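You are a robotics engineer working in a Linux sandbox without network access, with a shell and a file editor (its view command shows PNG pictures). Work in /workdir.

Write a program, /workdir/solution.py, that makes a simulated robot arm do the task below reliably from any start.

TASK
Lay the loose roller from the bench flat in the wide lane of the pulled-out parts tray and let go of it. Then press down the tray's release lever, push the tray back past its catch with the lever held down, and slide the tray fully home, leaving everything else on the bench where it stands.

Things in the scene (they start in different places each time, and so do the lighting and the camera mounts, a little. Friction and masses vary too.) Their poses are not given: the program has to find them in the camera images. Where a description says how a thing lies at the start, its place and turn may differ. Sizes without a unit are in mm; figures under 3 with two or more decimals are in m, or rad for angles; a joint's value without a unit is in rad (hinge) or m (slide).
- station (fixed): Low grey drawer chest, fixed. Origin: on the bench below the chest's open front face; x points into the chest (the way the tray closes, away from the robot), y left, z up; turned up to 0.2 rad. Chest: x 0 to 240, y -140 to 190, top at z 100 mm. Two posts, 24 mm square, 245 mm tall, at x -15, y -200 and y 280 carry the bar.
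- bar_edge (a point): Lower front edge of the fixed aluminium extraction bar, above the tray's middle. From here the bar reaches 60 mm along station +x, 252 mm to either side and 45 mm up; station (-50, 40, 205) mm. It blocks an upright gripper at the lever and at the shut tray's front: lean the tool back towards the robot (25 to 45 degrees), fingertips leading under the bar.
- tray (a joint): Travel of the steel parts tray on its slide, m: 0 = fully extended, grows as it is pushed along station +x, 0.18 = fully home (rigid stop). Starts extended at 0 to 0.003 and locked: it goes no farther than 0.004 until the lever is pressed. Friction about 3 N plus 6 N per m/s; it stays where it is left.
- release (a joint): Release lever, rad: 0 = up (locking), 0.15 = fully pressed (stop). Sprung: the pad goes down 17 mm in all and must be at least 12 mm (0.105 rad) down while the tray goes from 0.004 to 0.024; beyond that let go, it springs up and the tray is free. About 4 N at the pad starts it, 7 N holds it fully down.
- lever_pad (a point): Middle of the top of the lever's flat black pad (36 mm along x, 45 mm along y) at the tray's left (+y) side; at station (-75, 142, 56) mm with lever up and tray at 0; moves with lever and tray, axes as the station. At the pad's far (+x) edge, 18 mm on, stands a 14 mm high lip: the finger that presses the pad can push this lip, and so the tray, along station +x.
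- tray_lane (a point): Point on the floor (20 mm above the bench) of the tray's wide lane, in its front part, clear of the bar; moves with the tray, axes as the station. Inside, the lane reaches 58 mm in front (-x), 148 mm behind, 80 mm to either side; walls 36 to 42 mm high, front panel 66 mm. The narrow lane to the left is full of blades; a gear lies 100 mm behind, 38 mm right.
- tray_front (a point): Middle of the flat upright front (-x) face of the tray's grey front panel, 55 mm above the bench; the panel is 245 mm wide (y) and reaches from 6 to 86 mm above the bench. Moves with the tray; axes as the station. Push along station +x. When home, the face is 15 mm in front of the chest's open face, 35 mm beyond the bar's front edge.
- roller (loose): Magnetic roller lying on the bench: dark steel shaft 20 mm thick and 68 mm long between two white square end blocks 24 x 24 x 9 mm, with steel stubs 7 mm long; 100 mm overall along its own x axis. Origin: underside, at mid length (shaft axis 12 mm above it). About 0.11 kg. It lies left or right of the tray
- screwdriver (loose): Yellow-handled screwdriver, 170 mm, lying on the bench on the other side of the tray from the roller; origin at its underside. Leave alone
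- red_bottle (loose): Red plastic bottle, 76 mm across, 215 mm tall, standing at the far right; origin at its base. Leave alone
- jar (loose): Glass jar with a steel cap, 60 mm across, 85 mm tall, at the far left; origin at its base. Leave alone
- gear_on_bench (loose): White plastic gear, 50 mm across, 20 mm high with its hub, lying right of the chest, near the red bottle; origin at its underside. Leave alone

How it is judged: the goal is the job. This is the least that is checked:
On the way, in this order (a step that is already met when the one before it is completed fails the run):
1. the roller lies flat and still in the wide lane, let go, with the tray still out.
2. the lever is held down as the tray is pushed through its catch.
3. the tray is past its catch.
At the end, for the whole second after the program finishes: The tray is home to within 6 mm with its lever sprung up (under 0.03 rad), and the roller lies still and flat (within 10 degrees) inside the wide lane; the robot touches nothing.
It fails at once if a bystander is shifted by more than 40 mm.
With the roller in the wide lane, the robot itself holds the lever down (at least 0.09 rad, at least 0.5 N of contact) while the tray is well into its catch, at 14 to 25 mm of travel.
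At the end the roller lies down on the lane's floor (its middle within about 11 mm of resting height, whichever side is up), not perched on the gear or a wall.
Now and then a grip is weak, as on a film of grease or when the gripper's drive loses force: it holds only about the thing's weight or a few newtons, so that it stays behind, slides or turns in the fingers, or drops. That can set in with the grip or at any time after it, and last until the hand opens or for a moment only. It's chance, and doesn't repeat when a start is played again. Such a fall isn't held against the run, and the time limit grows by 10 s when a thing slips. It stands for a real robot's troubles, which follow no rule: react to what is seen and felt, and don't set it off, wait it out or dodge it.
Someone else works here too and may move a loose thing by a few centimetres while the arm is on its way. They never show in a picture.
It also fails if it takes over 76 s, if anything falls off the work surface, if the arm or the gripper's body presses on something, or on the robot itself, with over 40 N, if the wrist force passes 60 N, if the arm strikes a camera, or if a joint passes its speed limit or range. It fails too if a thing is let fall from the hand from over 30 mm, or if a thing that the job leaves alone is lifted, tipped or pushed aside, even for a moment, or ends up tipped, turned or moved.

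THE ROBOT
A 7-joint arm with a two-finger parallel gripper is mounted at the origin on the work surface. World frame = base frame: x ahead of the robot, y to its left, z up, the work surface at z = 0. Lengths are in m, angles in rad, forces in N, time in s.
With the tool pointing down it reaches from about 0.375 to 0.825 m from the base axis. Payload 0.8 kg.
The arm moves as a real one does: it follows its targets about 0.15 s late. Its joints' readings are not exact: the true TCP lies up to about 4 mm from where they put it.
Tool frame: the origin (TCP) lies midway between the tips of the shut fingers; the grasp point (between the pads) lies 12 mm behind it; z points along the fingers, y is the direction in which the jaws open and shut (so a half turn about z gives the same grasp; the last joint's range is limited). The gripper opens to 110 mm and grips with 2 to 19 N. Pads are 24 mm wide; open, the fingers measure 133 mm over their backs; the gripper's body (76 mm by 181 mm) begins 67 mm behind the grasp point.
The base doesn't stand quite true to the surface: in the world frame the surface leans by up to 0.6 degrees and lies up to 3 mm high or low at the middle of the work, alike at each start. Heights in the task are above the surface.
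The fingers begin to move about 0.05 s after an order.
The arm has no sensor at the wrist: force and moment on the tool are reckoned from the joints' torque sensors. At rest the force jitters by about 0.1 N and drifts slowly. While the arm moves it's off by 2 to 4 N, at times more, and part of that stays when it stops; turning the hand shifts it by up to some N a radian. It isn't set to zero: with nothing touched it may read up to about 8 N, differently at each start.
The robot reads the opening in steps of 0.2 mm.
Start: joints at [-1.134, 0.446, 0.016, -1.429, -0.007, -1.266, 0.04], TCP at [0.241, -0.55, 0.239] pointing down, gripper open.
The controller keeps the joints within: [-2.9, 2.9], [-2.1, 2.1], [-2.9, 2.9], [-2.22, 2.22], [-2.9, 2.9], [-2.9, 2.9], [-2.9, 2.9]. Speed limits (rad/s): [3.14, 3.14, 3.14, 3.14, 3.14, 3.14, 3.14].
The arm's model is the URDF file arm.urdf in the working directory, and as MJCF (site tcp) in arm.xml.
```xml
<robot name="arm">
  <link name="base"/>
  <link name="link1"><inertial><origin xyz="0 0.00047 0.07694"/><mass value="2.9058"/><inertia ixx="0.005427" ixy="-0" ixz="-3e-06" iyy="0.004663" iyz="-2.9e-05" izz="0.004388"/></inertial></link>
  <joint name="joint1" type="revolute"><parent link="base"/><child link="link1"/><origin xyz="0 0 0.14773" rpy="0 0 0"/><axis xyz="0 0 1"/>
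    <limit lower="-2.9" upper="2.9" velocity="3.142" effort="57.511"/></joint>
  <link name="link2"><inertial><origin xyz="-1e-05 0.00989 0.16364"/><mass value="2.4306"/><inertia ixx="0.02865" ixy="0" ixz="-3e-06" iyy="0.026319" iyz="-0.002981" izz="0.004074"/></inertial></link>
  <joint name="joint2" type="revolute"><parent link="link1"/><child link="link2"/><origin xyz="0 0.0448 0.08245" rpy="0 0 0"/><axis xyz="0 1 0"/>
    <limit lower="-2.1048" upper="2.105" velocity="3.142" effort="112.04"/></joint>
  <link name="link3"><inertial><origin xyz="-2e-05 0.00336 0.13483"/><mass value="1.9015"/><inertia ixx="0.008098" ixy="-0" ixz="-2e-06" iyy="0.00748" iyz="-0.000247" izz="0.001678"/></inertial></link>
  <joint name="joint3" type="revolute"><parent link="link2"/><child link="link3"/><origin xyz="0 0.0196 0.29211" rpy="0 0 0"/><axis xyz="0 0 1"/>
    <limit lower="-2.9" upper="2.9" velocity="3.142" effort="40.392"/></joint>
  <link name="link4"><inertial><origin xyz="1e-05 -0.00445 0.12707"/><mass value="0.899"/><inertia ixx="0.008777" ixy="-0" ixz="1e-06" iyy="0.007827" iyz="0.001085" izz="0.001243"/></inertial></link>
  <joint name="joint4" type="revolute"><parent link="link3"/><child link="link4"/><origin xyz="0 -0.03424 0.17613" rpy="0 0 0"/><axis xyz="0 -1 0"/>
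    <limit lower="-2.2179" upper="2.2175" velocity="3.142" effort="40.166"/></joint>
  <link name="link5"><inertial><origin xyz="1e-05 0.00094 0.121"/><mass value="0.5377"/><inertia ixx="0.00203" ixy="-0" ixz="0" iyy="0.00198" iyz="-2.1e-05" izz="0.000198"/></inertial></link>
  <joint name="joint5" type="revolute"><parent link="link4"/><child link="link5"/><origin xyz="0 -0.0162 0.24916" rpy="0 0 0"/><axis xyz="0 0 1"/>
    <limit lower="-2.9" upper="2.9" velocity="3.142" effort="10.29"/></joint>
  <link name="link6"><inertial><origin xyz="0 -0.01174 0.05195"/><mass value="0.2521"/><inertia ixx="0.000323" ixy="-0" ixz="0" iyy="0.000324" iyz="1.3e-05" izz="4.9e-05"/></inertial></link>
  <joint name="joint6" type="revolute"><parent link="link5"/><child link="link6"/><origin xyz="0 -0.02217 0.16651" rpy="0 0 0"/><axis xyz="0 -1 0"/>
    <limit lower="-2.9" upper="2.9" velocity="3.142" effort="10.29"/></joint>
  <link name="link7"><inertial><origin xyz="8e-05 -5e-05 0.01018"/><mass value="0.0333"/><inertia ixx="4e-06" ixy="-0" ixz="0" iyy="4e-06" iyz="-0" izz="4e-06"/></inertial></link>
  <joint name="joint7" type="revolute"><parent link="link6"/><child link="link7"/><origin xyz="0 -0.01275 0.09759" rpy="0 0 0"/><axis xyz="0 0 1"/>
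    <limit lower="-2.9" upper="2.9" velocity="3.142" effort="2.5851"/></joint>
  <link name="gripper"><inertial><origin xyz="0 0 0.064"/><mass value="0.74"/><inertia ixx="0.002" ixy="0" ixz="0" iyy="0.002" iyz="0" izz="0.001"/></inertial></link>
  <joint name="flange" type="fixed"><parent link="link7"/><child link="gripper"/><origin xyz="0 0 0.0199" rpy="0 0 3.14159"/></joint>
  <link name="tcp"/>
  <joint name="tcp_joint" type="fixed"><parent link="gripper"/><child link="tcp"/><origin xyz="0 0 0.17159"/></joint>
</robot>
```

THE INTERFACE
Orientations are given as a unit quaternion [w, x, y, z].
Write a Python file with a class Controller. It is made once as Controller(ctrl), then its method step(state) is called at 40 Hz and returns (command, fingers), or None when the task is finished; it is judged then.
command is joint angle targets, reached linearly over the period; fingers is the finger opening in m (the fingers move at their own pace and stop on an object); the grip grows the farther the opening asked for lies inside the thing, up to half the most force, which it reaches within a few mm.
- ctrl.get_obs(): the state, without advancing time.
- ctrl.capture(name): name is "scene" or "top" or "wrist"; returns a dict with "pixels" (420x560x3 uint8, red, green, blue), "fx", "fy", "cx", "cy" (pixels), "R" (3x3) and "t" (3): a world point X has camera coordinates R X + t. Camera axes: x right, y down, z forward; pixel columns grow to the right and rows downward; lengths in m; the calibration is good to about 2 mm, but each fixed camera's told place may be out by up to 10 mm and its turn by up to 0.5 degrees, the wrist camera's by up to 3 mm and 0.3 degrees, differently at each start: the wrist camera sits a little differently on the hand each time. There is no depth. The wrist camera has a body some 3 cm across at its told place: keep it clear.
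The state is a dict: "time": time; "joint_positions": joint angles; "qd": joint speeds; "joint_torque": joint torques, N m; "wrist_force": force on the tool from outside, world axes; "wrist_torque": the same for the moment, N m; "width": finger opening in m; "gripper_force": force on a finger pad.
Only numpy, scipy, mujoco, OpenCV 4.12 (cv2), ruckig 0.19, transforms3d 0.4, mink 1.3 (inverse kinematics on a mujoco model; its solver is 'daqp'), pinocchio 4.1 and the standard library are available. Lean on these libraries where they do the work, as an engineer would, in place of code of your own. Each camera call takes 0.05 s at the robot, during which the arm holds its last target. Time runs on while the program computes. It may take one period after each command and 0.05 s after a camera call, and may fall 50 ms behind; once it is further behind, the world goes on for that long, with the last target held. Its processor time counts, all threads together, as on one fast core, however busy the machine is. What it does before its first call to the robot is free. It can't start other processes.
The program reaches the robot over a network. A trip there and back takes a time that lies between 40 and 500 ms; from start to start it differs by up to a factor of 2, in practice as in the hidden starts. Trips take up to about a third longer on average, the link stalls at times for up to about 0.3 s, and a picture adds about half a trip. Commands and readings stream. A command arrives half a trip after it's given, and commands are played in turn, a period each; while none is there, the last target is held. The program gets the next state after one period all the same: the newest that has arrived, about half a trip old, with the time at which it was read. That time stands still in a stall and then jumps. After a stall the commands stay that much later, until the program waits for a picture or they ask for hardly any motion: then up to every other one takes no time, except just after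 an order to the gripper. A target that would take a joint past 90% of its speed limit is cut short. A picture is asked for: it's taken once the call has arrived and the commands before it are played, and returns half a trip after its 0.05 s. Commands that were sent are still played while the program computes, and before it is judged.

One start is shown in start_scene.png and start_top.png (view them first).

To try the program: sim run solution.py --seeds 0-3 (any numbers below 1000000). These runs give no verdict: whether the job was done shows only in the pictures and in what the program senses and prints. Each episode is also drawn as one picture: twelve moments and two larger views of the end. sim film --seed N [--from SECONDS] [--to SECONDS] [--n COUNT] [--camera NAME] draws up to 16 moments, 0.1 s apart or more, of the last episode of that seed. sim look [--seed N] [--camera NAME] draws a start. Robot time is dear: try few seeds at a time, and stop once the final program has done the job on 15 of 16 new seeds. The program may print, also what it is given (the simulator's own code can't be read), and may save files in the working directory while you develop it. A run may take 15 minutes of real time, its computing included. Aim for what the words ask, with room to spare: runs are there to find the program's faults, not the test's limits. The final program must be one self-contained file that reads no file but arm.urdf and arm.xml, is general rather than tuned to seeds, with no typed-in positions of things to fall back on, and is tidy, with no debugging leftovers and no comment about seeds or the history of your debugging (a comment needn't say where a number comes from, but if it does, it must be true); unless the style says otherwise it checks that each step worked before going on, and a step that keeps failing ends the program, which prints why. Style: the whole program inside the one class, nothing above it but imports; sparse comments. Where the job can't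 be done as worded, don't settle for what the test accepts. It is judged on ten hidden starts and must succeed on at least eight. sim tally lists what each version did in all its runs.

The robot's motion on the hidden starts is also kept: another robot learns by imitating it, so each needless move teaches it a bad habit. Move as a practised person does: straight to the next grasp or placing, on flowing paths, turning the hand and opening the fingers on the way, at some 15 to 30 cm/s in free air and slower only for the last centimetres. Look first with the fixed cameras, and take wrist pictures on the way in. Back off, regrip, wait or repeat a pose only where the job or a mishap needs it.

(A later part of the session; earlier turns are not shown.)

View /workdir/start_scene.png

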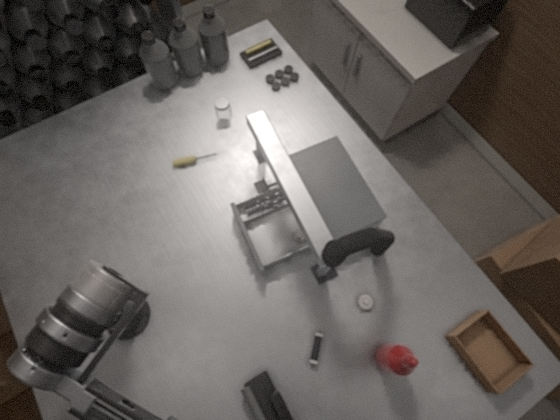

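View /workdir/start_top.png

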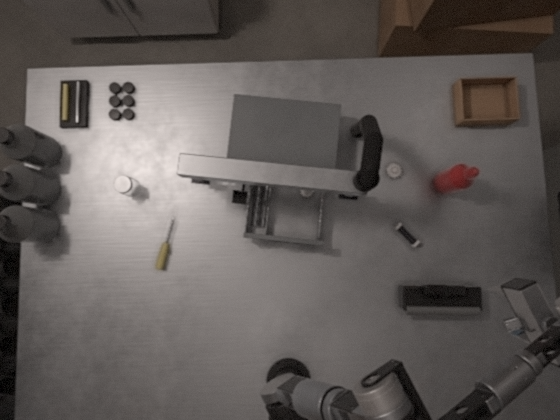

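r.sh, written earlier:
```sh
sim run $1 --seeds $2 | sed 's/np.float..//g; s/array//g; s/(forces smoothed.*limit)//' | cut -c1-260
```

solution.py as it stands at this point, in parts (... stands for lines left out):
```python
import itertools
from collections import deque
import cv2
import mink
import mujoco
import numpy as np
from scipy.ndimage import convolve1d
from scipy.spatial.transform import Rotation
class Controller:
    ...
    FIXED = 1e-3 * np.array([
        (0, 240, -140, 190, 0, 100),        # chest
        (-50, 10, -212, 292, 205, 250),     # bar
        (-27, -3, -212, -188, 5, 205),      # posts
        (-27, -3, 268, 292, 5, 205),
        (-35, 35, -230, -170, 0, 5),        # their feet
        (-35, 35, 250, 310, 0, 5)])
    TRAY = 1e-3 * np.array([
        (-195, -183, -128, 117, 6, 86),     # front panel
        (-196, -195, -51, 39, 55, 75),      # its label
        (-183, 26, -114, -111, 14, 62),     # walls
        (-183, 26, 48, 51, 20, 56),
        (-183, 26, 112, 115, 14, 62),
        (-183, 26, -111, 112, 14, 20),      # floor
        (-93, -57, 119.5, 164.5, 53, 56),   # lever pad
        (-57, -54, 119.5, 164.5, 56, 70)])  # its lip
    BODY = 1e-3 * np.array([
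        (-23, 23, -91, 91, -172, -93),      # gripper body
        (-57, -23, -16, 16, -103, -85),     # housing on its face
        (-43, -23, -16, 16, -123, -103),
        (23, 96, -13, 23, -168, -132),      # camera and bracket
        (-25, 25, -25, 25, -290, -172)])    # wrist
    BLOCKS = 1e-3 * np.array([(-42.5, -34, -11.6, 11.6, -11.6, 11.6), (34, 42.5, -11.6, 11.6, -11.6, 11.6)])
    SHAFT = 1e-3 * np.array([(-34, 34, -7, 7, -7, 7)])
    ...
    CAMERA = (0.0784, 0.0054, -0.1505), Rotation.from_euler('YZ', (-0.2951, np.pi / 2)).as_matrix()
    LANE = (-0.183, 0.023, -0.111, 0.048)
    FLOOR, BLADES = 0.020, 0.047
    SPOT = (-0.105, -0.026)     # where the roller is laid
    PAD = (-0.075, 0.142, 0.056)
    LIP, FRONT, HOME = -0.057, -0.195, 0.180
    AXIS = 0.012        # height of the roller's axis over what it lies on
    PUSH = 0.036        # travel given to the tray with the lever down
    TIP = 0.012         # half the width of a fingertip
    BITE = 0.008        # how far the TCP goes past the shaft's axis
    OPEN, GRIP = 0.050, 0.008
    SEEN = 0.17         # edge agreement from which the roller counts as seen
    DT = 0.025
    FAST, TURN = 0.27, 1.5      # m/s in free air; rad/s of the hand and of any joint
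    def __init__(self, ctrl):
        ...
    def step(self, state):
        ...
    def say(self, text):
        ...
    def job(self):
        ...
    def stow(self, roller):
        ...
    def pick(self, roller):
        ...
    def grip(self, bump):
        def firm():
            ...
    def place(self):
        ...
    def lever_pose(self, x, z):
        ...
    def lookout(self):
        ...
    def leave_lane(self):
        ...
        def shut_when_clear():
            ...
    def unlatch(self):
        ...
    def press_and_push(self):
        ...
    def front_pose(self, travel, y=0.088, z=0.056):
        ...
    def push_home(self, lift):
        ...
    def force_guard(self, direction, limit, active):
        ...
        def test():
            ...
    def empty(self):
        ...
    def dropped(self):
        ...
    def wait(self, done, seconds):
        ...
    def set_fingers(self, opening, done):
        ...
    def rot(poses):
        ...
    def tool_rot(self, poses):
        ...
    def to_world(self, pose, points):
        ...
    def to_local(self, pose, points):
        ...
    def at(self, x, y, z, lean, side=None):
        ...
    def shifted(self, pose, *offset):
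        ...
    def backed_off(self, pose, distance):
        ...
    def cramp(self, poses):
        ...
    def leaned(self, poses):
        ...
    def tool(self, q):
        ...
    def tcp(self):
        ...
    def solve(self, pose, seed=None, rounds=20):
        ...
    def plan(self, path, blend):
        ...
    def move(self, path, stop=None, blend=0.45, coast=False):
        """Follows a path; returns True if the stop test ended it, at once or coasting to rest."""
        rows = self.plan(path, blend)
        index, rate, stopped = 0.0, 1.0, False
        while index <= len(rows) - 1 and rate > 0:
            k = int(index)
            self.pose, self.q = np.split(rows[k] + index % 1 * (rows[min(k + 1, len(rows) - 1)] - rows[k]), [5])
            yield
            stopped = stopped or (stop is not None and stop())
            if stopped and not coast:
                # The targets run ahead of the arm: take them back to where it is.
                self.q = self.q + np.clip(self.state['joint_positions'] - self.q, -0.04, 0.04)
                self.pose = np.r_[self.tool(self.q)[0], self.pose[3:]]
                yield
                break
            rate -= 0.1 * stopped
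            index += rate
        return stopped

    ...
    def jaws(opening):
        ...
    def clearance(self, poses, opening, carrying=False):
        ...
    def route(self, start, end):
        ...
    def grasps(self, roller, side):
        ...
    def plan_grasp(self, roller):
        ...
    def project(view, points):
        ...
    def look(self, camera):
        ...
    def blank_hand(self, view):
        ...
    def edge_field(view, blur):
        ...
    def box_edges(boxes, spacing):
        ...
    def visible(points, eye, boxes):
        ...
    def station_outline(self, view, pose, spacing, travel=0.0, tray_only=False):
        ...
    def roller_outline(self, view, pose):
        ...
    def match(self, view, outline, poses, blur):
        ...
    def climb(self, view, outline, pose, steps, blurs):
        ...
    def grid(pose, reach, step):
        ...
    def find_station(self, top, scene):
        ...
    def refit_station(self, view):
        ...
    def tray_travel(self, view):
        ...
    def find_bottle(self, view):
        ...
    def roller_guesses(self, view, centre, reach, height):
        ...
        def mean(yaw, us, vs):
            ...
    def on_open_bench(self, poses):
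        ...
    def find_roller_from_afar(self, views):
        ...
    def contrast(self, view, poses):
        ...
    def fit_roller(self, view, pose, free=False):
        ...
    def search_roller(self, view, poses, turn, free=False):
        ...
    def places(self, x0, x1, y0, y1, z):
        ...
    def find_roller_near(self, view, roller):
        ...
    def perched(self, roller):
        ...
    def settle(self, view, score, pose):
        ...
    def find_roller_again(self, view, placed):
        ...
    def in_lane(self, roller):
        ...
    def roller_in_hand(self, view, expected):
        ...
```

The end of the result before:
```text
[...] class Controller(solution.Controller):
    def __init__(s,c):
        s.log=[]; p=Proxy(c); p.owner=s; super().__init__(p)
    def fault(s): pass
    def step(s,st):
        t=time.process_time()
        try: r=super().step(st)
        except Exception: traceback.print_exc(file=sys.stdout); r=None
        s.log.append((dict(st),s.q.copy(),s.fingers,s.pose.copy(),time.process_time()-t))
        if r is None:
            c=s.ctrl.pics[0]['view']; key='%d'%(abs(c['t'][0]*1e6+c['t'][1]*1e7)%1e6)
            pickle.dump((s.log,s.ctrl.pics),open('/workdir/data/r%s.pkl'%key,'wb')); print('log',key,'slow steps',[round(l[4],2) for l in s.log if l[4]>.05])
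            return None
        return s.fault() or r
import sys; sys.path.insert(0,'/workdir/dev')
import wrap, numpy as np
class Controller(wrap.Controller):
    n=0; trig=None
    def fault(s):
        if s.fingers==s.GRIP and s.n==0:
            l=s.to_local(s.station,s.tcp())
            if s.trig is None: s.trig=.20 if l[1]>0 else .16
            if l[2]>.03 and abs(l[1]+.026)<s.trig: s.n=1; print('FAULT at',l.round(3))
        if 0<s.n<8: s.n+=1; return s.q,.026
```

```bash
cd /workdir && sed -n 760,830p solution.py && python - <<'E'
s=open('solution.py').read()
s=s.replace("stopped = stopped or (stop is not None and stop())","stopped = stopped or bool(stop and stop())")
open('solution.py','w').write(s)
E
timeout 900 python dev/mc.py 60 | tail -20
```

```bash
cd /workdir && cat dev/show.py dev/t3.py dev/p1.py | head -90; sim tally
```

```text
        return roller[2] - self.station[2] > 0.018 or roller[4] != 0

    def settle(self, view, score, pose):
        """A pose lying flat, unless a raised or tilted one fits the picture clearly better."""
        free_score, free = self.fit_roller(view, pose, free=True)
        sunk = free[2] - 0.04 * abs(np.sin(free[4])) < pose[2] - 0.006
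        return free if free_score > 1.35 * score and not sunk else pose

    def find_roller_again(self, view, placed):
        """Where the roller is after it has left the hand: in the lane, on the bench or perched on the tray."""
        x0, x1, y0, y1 = self.LANE
        lane = self.places(x0 + 0.012, x1 - 0.05, y0 + 0.012, y1 - 0.01, self.FLOOR + self.AXIS)
        score, pose = self.search_roller(view, lane, 0.52) if placed else (0, None)
        if score < 1.4 * self.SEEN:
            x, y, _ = self.to_local(self.station, self.pose[:3])
            bench = self.places(x - 0.13, x + 0.15, y - 0.22, y + 0.22, self.AXIS)
            blades = self.places(x0 + 0.03, -0.04, 0.06, 0.105, self.BLADES + self.AXIS)
            walls = self.places(-0.2, -0.04, -0.12, 0.165, 0.072)
            fits = [self.search_roller(view, places, np.pi / 2)
                    for places in (lane, bench[self.on_open_bench(bench)], blades)]
            propped = [self.search_roller(view, walls, np.pi / 2)]
            propped += [self.search_roller(view, self.places(-0.22, -0.04, -0.16, 0.05, 0.048), np.pi / 2, free=True)]
            score, pose = max(fits + [(score / 1.25, pose) for score, pose in propped], key=lambda fit: fit[0])
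        if score < self.SEEN:
            return self.find_roller_from_afar(self.look(camera) for camera in ('top', 'scene'))
        return self.settle(view, score, pose)

    def in_lane(self, roller):
        x, y, z = self.to_local(self.station, roller[:3])
        x0, x1, y0, y1 = self.LANE
        return x0 < x < x1 and y0 < y < y1 and abs(z - self.FLOOR - self.AXIS) < 0.010 and abs(roller[4]) < 0.17

    def roller_in_hand(self, view, expected):
        """How far the roller's middle has slid ahead of the grip, and how far it has tilted."""
        position, turn = view['tool']
        yaw = np.arctan2(-turn[0, 1], turn[1, 1])
        grips = 1e-3 * np.array(list(itertools.product(range(-24, 25, 2), (-3, -1, 1, 3), (1, 4, 7, 10, 13))))
        fits = []
        for tilt in np.arange(-10, 11) * 0.15:
            pose = np.array([*position, yaw, expected + tilt])
            poses = pose + grips @ np.pad([self.rot(pose)[:, 0], turn[:, 1], -turn[:, 2]], ((0, 0), (0, 2)))
            scores = self.match(view, self.roller_outline(view, poses.mean(0)), poses, 1.6)
            scores = scores * np.where((tilt == 0) & (np.abs(grips[:, 0]) < 0.007), 1.25, 1)
            fits.append((scores.max(), grips[scores.argmax(), 0], tilt))
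        return max(fits)[1:]
20  {'gap': 0.008, 'T': 14.55, 'v': 1.5, 'acc': 9.322, 'err': 0.001, 'trav': 18.055, 'q3': 0.722, 'side': 1.0, 'oe': 0.021} accT 14.425 at 9.6 [-0.066  0.142  0.044] 0.55 S [ 0.618 -0.03  -0.151] R [-0.178 -0.389] 0.31
23  {'gap': 0.008, 'T': 14.875, 'v': 1.5, 'acc': 6.667, 'err': 0.001, 'trav': 17.436, 'q3': 0.783, 'side': 1.0, 'oe': 0.023} accT 0.175 at 9.9 [-0.066  0.142  0.044] 0.55 S [ 0.659  0.017 -0.149] R [-0.152 -0.334] -0.24
30  {'gap': 0.008, 'T': 16.55, 'v': 1.378, 'acc': 10.377, 'err': 0.003, 'trav': 22.94, 'q3': 0.733, 'side': 1.0, 'oe': 0.022} accT 16.425 at 11.6 [-0.066  0.142  0.044] 0.55 S [ 0.614 -0.038 -0.163] R [-0.126  0.324] 0.43
34 no room to grasp the roller {'gap': 0.026, 'T': 1.675, 'v': 1.286, 'acc': 5.785, 'err': 0.0, 'trav': 2.649, 'q3': 0.165, 'side': 1.0, 'oe': 0.004} accT 0.175 at 1.6 [-0.046 -0.47   0.1  ] 0.28 S [ 0.59   0.077 -0.103] R [-0.03 -0.45] 0.8
39  {'gap': 0.008, 'T': 14.85, 'v': 1.5, 'acc': 6.667, 'err': 0.001, 'trav': 17.777, 'q3': 0.722, 'side': 1.0, 'oe': 0.021} accT 0.175 at 9.9 [-0.066  0.142  0.044] 0.55 S [ 0.64  -0.01  -0.146] R [-0.208 -0.291] -0.39
48  {'gap': 0.009, 'T': 14.525, 'v': 1.5, 'acc': 9.411, 'err': 0.001, 'trav': 16.648, 'q3': 0.548, 'side': 1.0, 'oe': 0.018} accT 14.3 at 9.6 [-0.069  0.142  0.044] 0.55 S [0.629 0.005 0.006] R [-0.17  -0.255] -0.24
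49  {'gap': 0.008, 'T': 14.775, 'v': 1.5, 'acc': 7.33, 'err': 0.001, 'trav': 17.251, 'q3': 0.625, 'side': 1.0, 'oe': 0.019} accT 14.55 at 9.9 [-0.064  0.142  0.044] 0.55 S [ 0.626  0.004 -0.043] R [-0.236 -0.404] 0.01
50  {'gap': 0.008, 'T': 15.2, 'v': 1.5, 'acc': 6.667, 'err': 0.001, 'trav': 15.975, 'q3': 0.592, 'side': 1.0, 'oe': 0.018} accT 0.175 at 10.3 [-0.064  0.142  0.044] 0.55 S [0.669 0.067 0.019] R [-0.257 -0.45 ] -0.16
53  {'gap': 0.008, 'T': 14.5, 'v': 1.41, 'acc': 9.802, 'err': 0.001, 'trav': 19.519, 'q3': 0.846, 'side': 1.0, 'oe': 0.023} accT 14.35 at 9.6 [-0.062  0.142  0.044] 0.55 S [ 0.591  0.037 -0.068] R [-0.087 -0.294] 0.45
54  {'gap': 0.008, 'T': 14.275, 'v': 1.408, 'acc': 10.373, 'err': 0.001, 'trav': 18.336, 'q3': 0.793, 'side': 1.0, 'oe': 0.022} accT 14.15 at 9.4 [-0.061  0.142  0.044] 0.55 S [ 0.612 -0.015 -0.168] R [-0.116 -0.25 ] 0.68
58  {'gap': 0.008, 'T': 14.75, 'v': 1.5, 'acc': 6.667, 'err': 0.001, 'trav': 19.272, 'q3': 0.915, 'side': 1.0, 'oe': 0.026} accT 0.175 at 9.8 [-0.064  0.142  0.044] 0.55 S [ 0.621  0.079 -0.103] R [-0.19  -0.344] 0.04
gap [0.008 0.008 0.012 0.013 0.026]
T [ 1.675 14.35  15.225 16.978 17.425]
v [0.915 1.058 1.499 1.5   1.5  ]
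acc [ 5.237  5.754  6.667  9.819 10.73 ]
err [0.    0.001 0.001 0.003 0.004]
trav [ 2.649 14.706 18.592 22.055 26.731]
q3 [0.165 0.279 0.521 0.912 1.19 ]
side [-1. -1.  1.  1.  1.]
oe [0.004 0.011 0.016 0.027 0.047]
```

```text
import sys,pickle,cv2,numpy as np
log,pics=pickle.load(open('data/r%s.pkl'%sys.argv[1],'rb'))
W=[(255*(p['view']['pixels'][:,:,::-1]/255)**.7).astype(np.uint8) for p in pics if p['name']=='wrist'][:12]
W+=[W[0]*0]*(-len(W)%3)
cv2.imwrite('pics/w.png',np.vstack([np.hstack(W[i:i+3]) for i in range(0,len(W),3)]))
import sys; sys.path.insert(0,'dev')
from off import *
import cv2
def load(key,i):
    log,pics=pickle.load(open('data/r%s.pkl'%key,'rb')); p=[p for p in pics if p['name']=='wrist'][i]
    C=solution.Controller(Fake({'obs':p['obs'],'wrist':p['view']})); C.station=p['station'].copy(); C.side=p['side']; C.pose=p['pose']
    return C,C.look('wrist')
def draw(C,v,items,k=2):
    im=cv2.resize((255*(v['pixels'][:,:,::-1]/255)**.7).astype(np.uint8),None,fx=k,fy=k,interpolation=cv2.INTER_CUBIC)
    for P,o,col in items:
        for u in C.project(v,C.to_world(P,o[0])): cv2.circle(im,(int(round((u[0]+.5)*k-.5)),int(round((u[1]+.5)*k-.5))),1,col,-1)
    return im
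if __name__=='__main__':
  ims=[]
  for i in range(1,5):
    C,v=load('455203',i); t=time.process_time()
    if i==1: C.roller_in_hand(v,0)
    if i<3: C.refit_station(v)
    d=C.tray_travel(v); print(d,time.process_time()-t)
    ims.append(draw(C,v,[(C.station,C.station_outline(v,C.station,.003,d),(0,255,0))]))
  cv2.imwrite('pics/c.png',np.vstack([np.hstack(ims[:2]),np.hstack(ims[2:])]))
import re
s=open('solution.py').read()
def rep(a,b):
    global s
    assert s.count(a)==1,(s.count(a),a); s=s.replace(a,b)
def fn(name,new):
    global s
    m=re.search(r'    def %s\(.*?(?=\n    (def |@|# [A-Z]\w+\n)|\Z)'%name,s,re.S); s=s[:m.start()]+new.strip('\n')+'\n'+s[m.end():]
if __name__=='__main__':
  rep("""    LANE = (""","""    CAMERA = (0.0784, 0.0054, -0.1505), Rotation.from_euler('YZ', (-0.2951, np.pi / 2)).as_matrix()

    LANE = (""")
  rep("""        view['tool'] = self.tool(self.state['joint_positions'])
        if camera == 'wrist':
""","""        if camera == 'wrist':
            turn = (self.CAMERA[1] @ view['R']).T
            view['tool'] = view['eye'] - turn @ self.CAMERA[0], turn
""")
  fn('at','''
    def at(self, x, y, z, lean, side=None):
        """Hand pose at a point of the station: square to it, or nearly if the wrist runs out of turn."""
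        side = side or self.side
        position = self.to_world(self.station, (x, y, z))
        yaw = self.station[3] + np.pi * (1 - side)
        roll = side * (np.arctan2(position[1], position[0]) + np.pi - yaw)
        return np.array([*position, yaw + side * np.clip(roll - 2.95, 0, 0.3), lean])
''')
  rep("""                    turning = np.linalg.norm(np.diff([self.q, q, *later], axis=0), axis=1).sum()
""","""                    turning = np.linalg.norm(np.diff([self.q, q, *later], axis=0), axis=1).sum()
                    turning += 0.25 * (abs(yaw - self.pose[3]) + abs(spot[3] - yaw))
""")
  open('solution.py','w').write(s)
version 1, dev/grab.py: 12 runs, on seeds 0-11; peak wrist force 0 N, highest fall 0 mm, largest shift of a thing to be left alone 0 mm
version 2, dev/explore.py: 1 runs, on seeds 3; peak wrist force 29 N, highest fall 0 mm, largest shift of a thing to be left alone 21 mm
version 3, dev/wrap.py: 12 runs, on seeds 0-9; peak wrist force 61 N, highest fall 2 mm, largest shift of a thing to be left alone 179 mm
version 4, dev/drop.py: 2 runs, on seeds 10-11; peak wrist force 21 N, highest fall 90 mm, largest shift of a thing to be left alone 179 mm
version 5, dev/drop2.py: 6 runs, on seeds 2-5; peak wrist force 22 N, highest fall 51 mm, largest shift of a thing to be left alone 179 mm
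version 6, dev/weak.py: 2 runs, on seeds 0-1; peak wrist force 13 N, highest fall 0 mm, largest shift of a thing to be left alone 0 mm
The program as it stands hasn't run.
```

```bash
cd /workdir && python dev/show.py 459364 && cp pics/w.png pics/w2.png && python dev/show.py 232242; bash dev/r.sh dev/weak.py 0-1
```

View /workdir/pics/w2.png

View /workdir/pics/w.png

```text
seed 0: ran (20.62 s, 0.33 s of it while the program computed)
  peaks : {'wrist_N': 26.79, 'joint_speed': 0.39}
  printed:
    in hand ((-0.016), (0.0))
     12.0 s  the roller lies in the lane
     14.7 s  the tray is past its catch
     19.3 s  the tray is home, seen at 180 mm
    log 494996 slow steps [0.23, 0.06, 0.06]
seed 1: ran (18.17 s, 0.34 s of it while the program computed)
  peaks : {'wrist_N': 17.45, 'joint_speed': 0.48}
  printed:
    in hand ((0.024), (-0.15))
      9.8 s  the roller lies in the lane
     12.4 s  the tray is past its catch
     16.8 s  the tray is home, seen at 180 mm
    log 455203 slow steps [0.2, 0.05, 0.06, 0.05]
seed 0 drawn, picture: /workdir/pics/film_37_0.png
seed 1 drawn, picture: /workdir/pics/film_37_1.png
2 run
```

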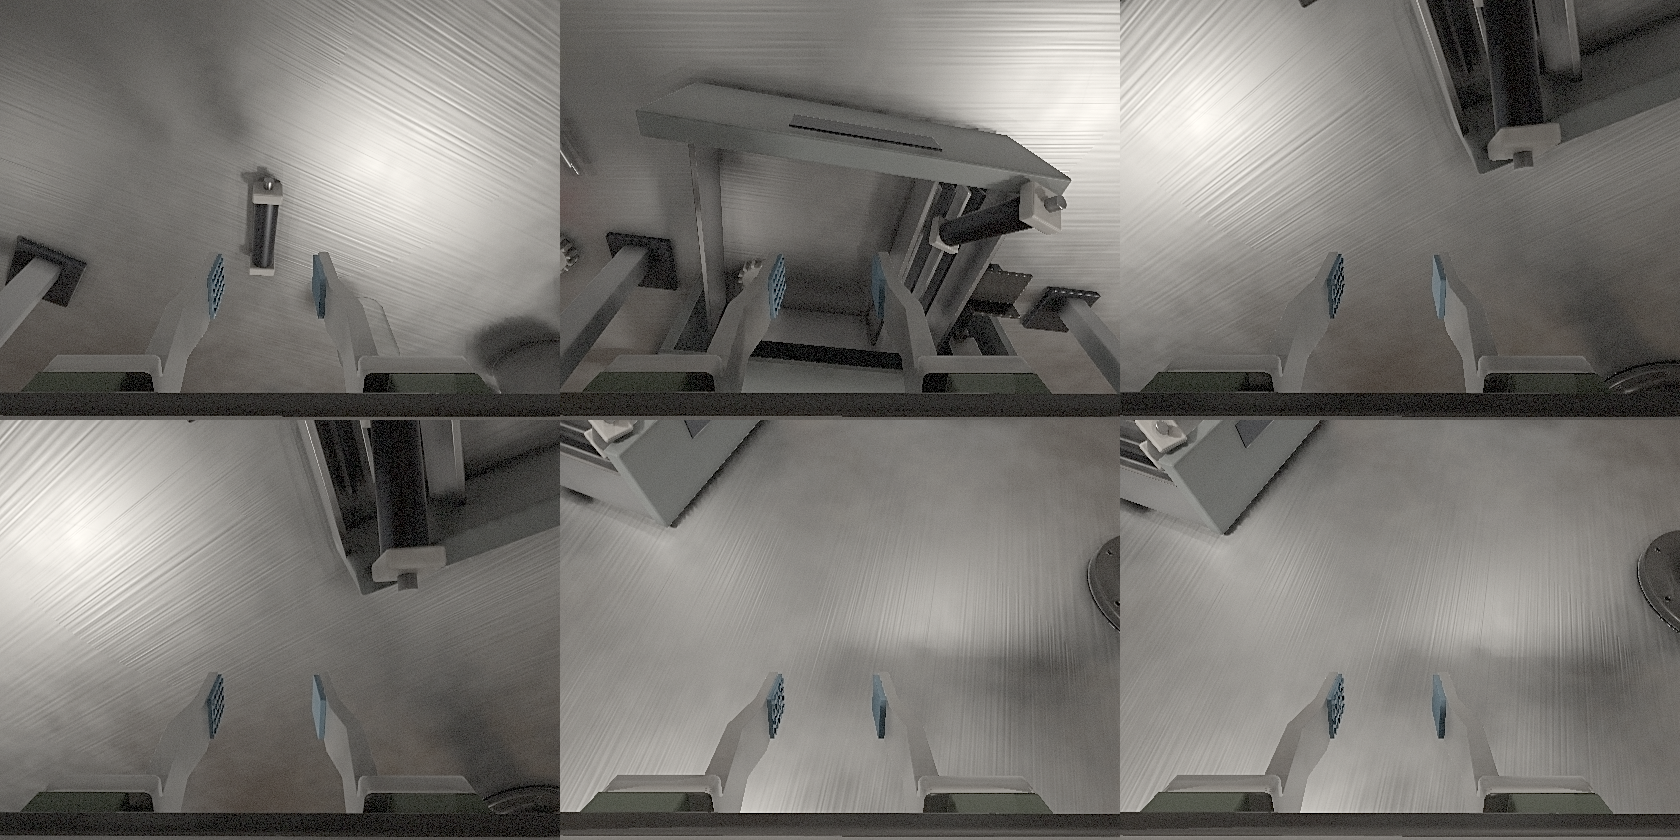

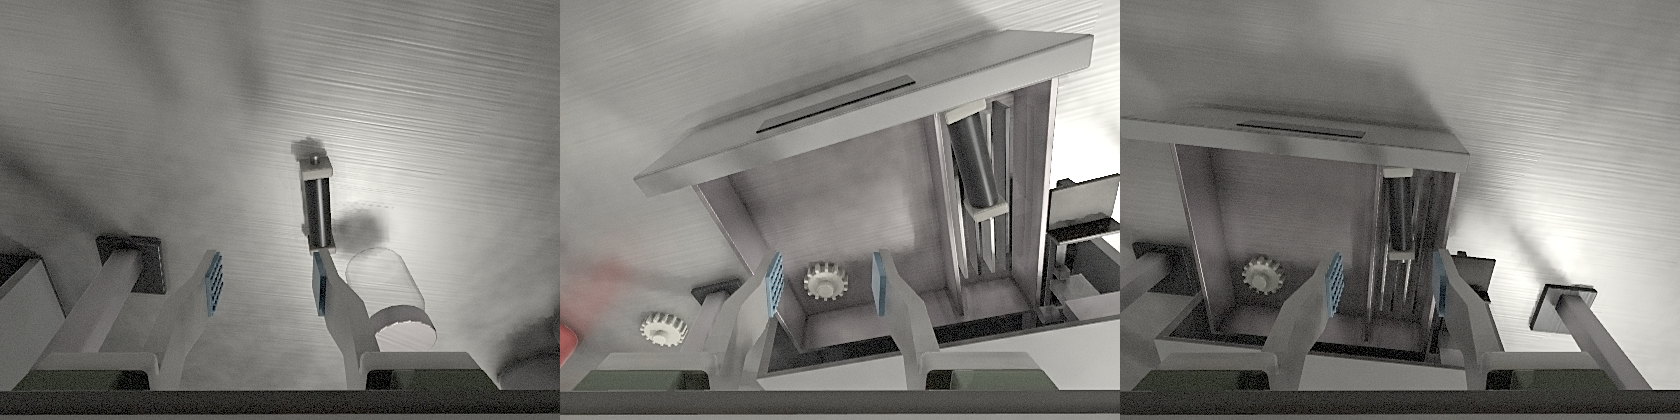

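```bash
cd /workdir && cat > dev/t9.py <<'E'
import sys; sys.path.insert(0,'dev')
from t3 import *
np.set_printoptions(precision=3,suppress=True,linewidth=200)
ims=[]
for key in ('232242','459364'):
    pass
E
ls -la data | tail -20; python - <<'E'
import sys; sys.path.insert(0,'dev')
from t3 import *
np.set_printoptions(precision=3,suppress=True,linewidth=200)
ims=[]
for key in ('232242','459364'):
    C,v=load(key,1); C.q=np.array(C.state['joint_positions']); C.refit_station(v)
    r=C.find_roller_again(v,False); print(key,C.to_local(C.station,r[:3]),r[3]-C.station[3],r[4],C.fit_roller(v,r)[0],C.side)
    ims.append(draw(C,v,[(r,C.roller_outline(v,r),(0,255,0))]))
    if key=='232242':
        C,v=load(key,2); C.q=np.array(C.state['joint_positions']); r=C.find_roller_near(v,r); print(C.to_local(C.station,r[:3]),r[3]-C.station[3],r[4])
    for c,g in C.grasps(r,C.side): print(round(c,2),C.to_local(C.station,g[:3]),g[3:],[round(C.clearance(g,o),4) for o in (.05,.032,.026)],[round(C.clearance(C.backed_off(g,.005),o),4) for o in (.05,.032,.026)])
cv2.imwrite('pics/c.png',np.hstack(ims))
E
```

View /workdir/pics/c.png

```text
-rw-r--r-- 1 agent agent  4605430 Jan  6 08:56 r458984.pkl
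-rw-r--r-- 1 agent agent  9477377 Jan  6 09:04 r459364.pkl
-rw-r--r-- 1 agent agent  4657950 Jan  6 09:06 r494996.pkl
-rw-r--r-- 1 agent agent  4603070 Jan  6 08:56 r521849.pkl
-rw-r--r-- 1 agent agent  6179481 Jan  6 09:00 r522993.pkl
-rw-r--r-- 1 agent agent  4604840 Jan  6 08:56 r595856.pkl
-rw-r--r-- 1 agent agent  4592450 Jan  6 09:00 r616873.pkl
-rw-r--r-- 1 agent agent  6137516 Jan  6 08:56 r689361.pkl
-rw-r--r-- 1 agent agent  2118284 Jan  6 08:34 s0.pkl
-rw-r--r-- 1 agent agent  2118284 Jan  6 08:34 s1.pkl
-rw-r--r-- 1 agent agent  2118284 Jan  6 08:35 s10.pkl
-rw-r--r-- 1 agent agent  2118284 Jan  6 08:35 s11.pkl
-rw-r--r-- 1 agent agent  2118284 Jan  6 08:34 s2.pkl
-rw-r--r-- 1 agent agent  2118284 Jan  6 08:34 s3.pkl
-rw-r--r-- 1 agent agent  2118284 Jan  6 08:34 s4.pkl
-rw-r--r-- 1 agent agent  2118284 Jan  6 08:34 s5.pkl
-rw-r--r-- 1 agent agent  2118284 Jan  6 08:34 s6.pkl
-rw-r--r-- 1 agent agent  2118284 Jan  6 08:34 s7.pkl
-rw-r--r-- 1 agent agent  2118284 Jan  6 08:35 s8.pkl
-rw-r--r-- 1 agent agent  2118284 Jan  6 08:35 s9.pkl
232242 [-0.136  0.069  0.059] 0.14420367320510216 0.0 0.2852148924945691 -1
[-0.135  0.073  0.059] 0.14920367320510078 0.0
-1.0 [-0.134  0.073  0.051] [6.467 0.14 ] [np.float32(0.0), np.float32(0.0), np.float32(0.0)] [np.float32(0.0009), np.float32(0.0), np.float32(0.0)]
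-0.44 [-0.135  0.073  0.051] [6.467 0.   ] [np.float32(0.0), np.float32(0.0), np.float32(0.0)] [np.float32(0.0), np.float32(0.0), np.float32(0.0)]
6.21 [-0.138  0.072  0.051] [3.325 0.28 ] [np.float32(0.0), np.float32(0.0), np.float32(0.0)] [np.float32(0.0), np.float32(0.0), np.float32(0.0)]
6.6 [-0.136  0.072  0.051] [3.325 0.14 ] [np.float32(0.0), np.float32(0.0), np.float32(0.0)] [np.float32(0.0), np.float32(0.0), np.float32(0.0)]
7.01 [-0.135  0.073  0.051] [3.325 0.   ] [np.float32(0.0), np.float32(0.0), np.float32(0.0)] [np.float32(0.0), np.float32(0.0), np.float32(0.0)]
Traceback (most recent call last):
  File "<stdin>", line 7, in <module>
  File "/workdir/solution.py", line 784, in find_roller_again
    return self.find_roller_from_afar(self.look(camera) for camera in ('top', 'scene'))
           ~~~~~~~~~~~~~~~~~~~~~~~~~~^^^^^^^^^^^^^^^^^^^^^^^^^^^^^^^^^^^^^^^^^^^^^^^^^^
  File "/workdir/solution.py", line 700, in find_roller_from_afar
    for view in views:
                ^^^^^
  File "/workdir/solution.py", line 784, in <genexpr>
    return self.find_roller_from_afar(self.look(camera) for camera in ('top', 'scene'))
                                      ~~~~~~~~~^^^^^^^^
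  File "/workdir/solution.py", line 511, in look
    view = dict(self.ctrl.capture(camera))
                ~~~~~~~~~~~~~~~~~^^^^^^^^
  File "/workdir/dev/off.py", line 7, in capture
    def capture(s,n): return s.d[n]
                             ~~~^^^
KeyError: 'top'
```

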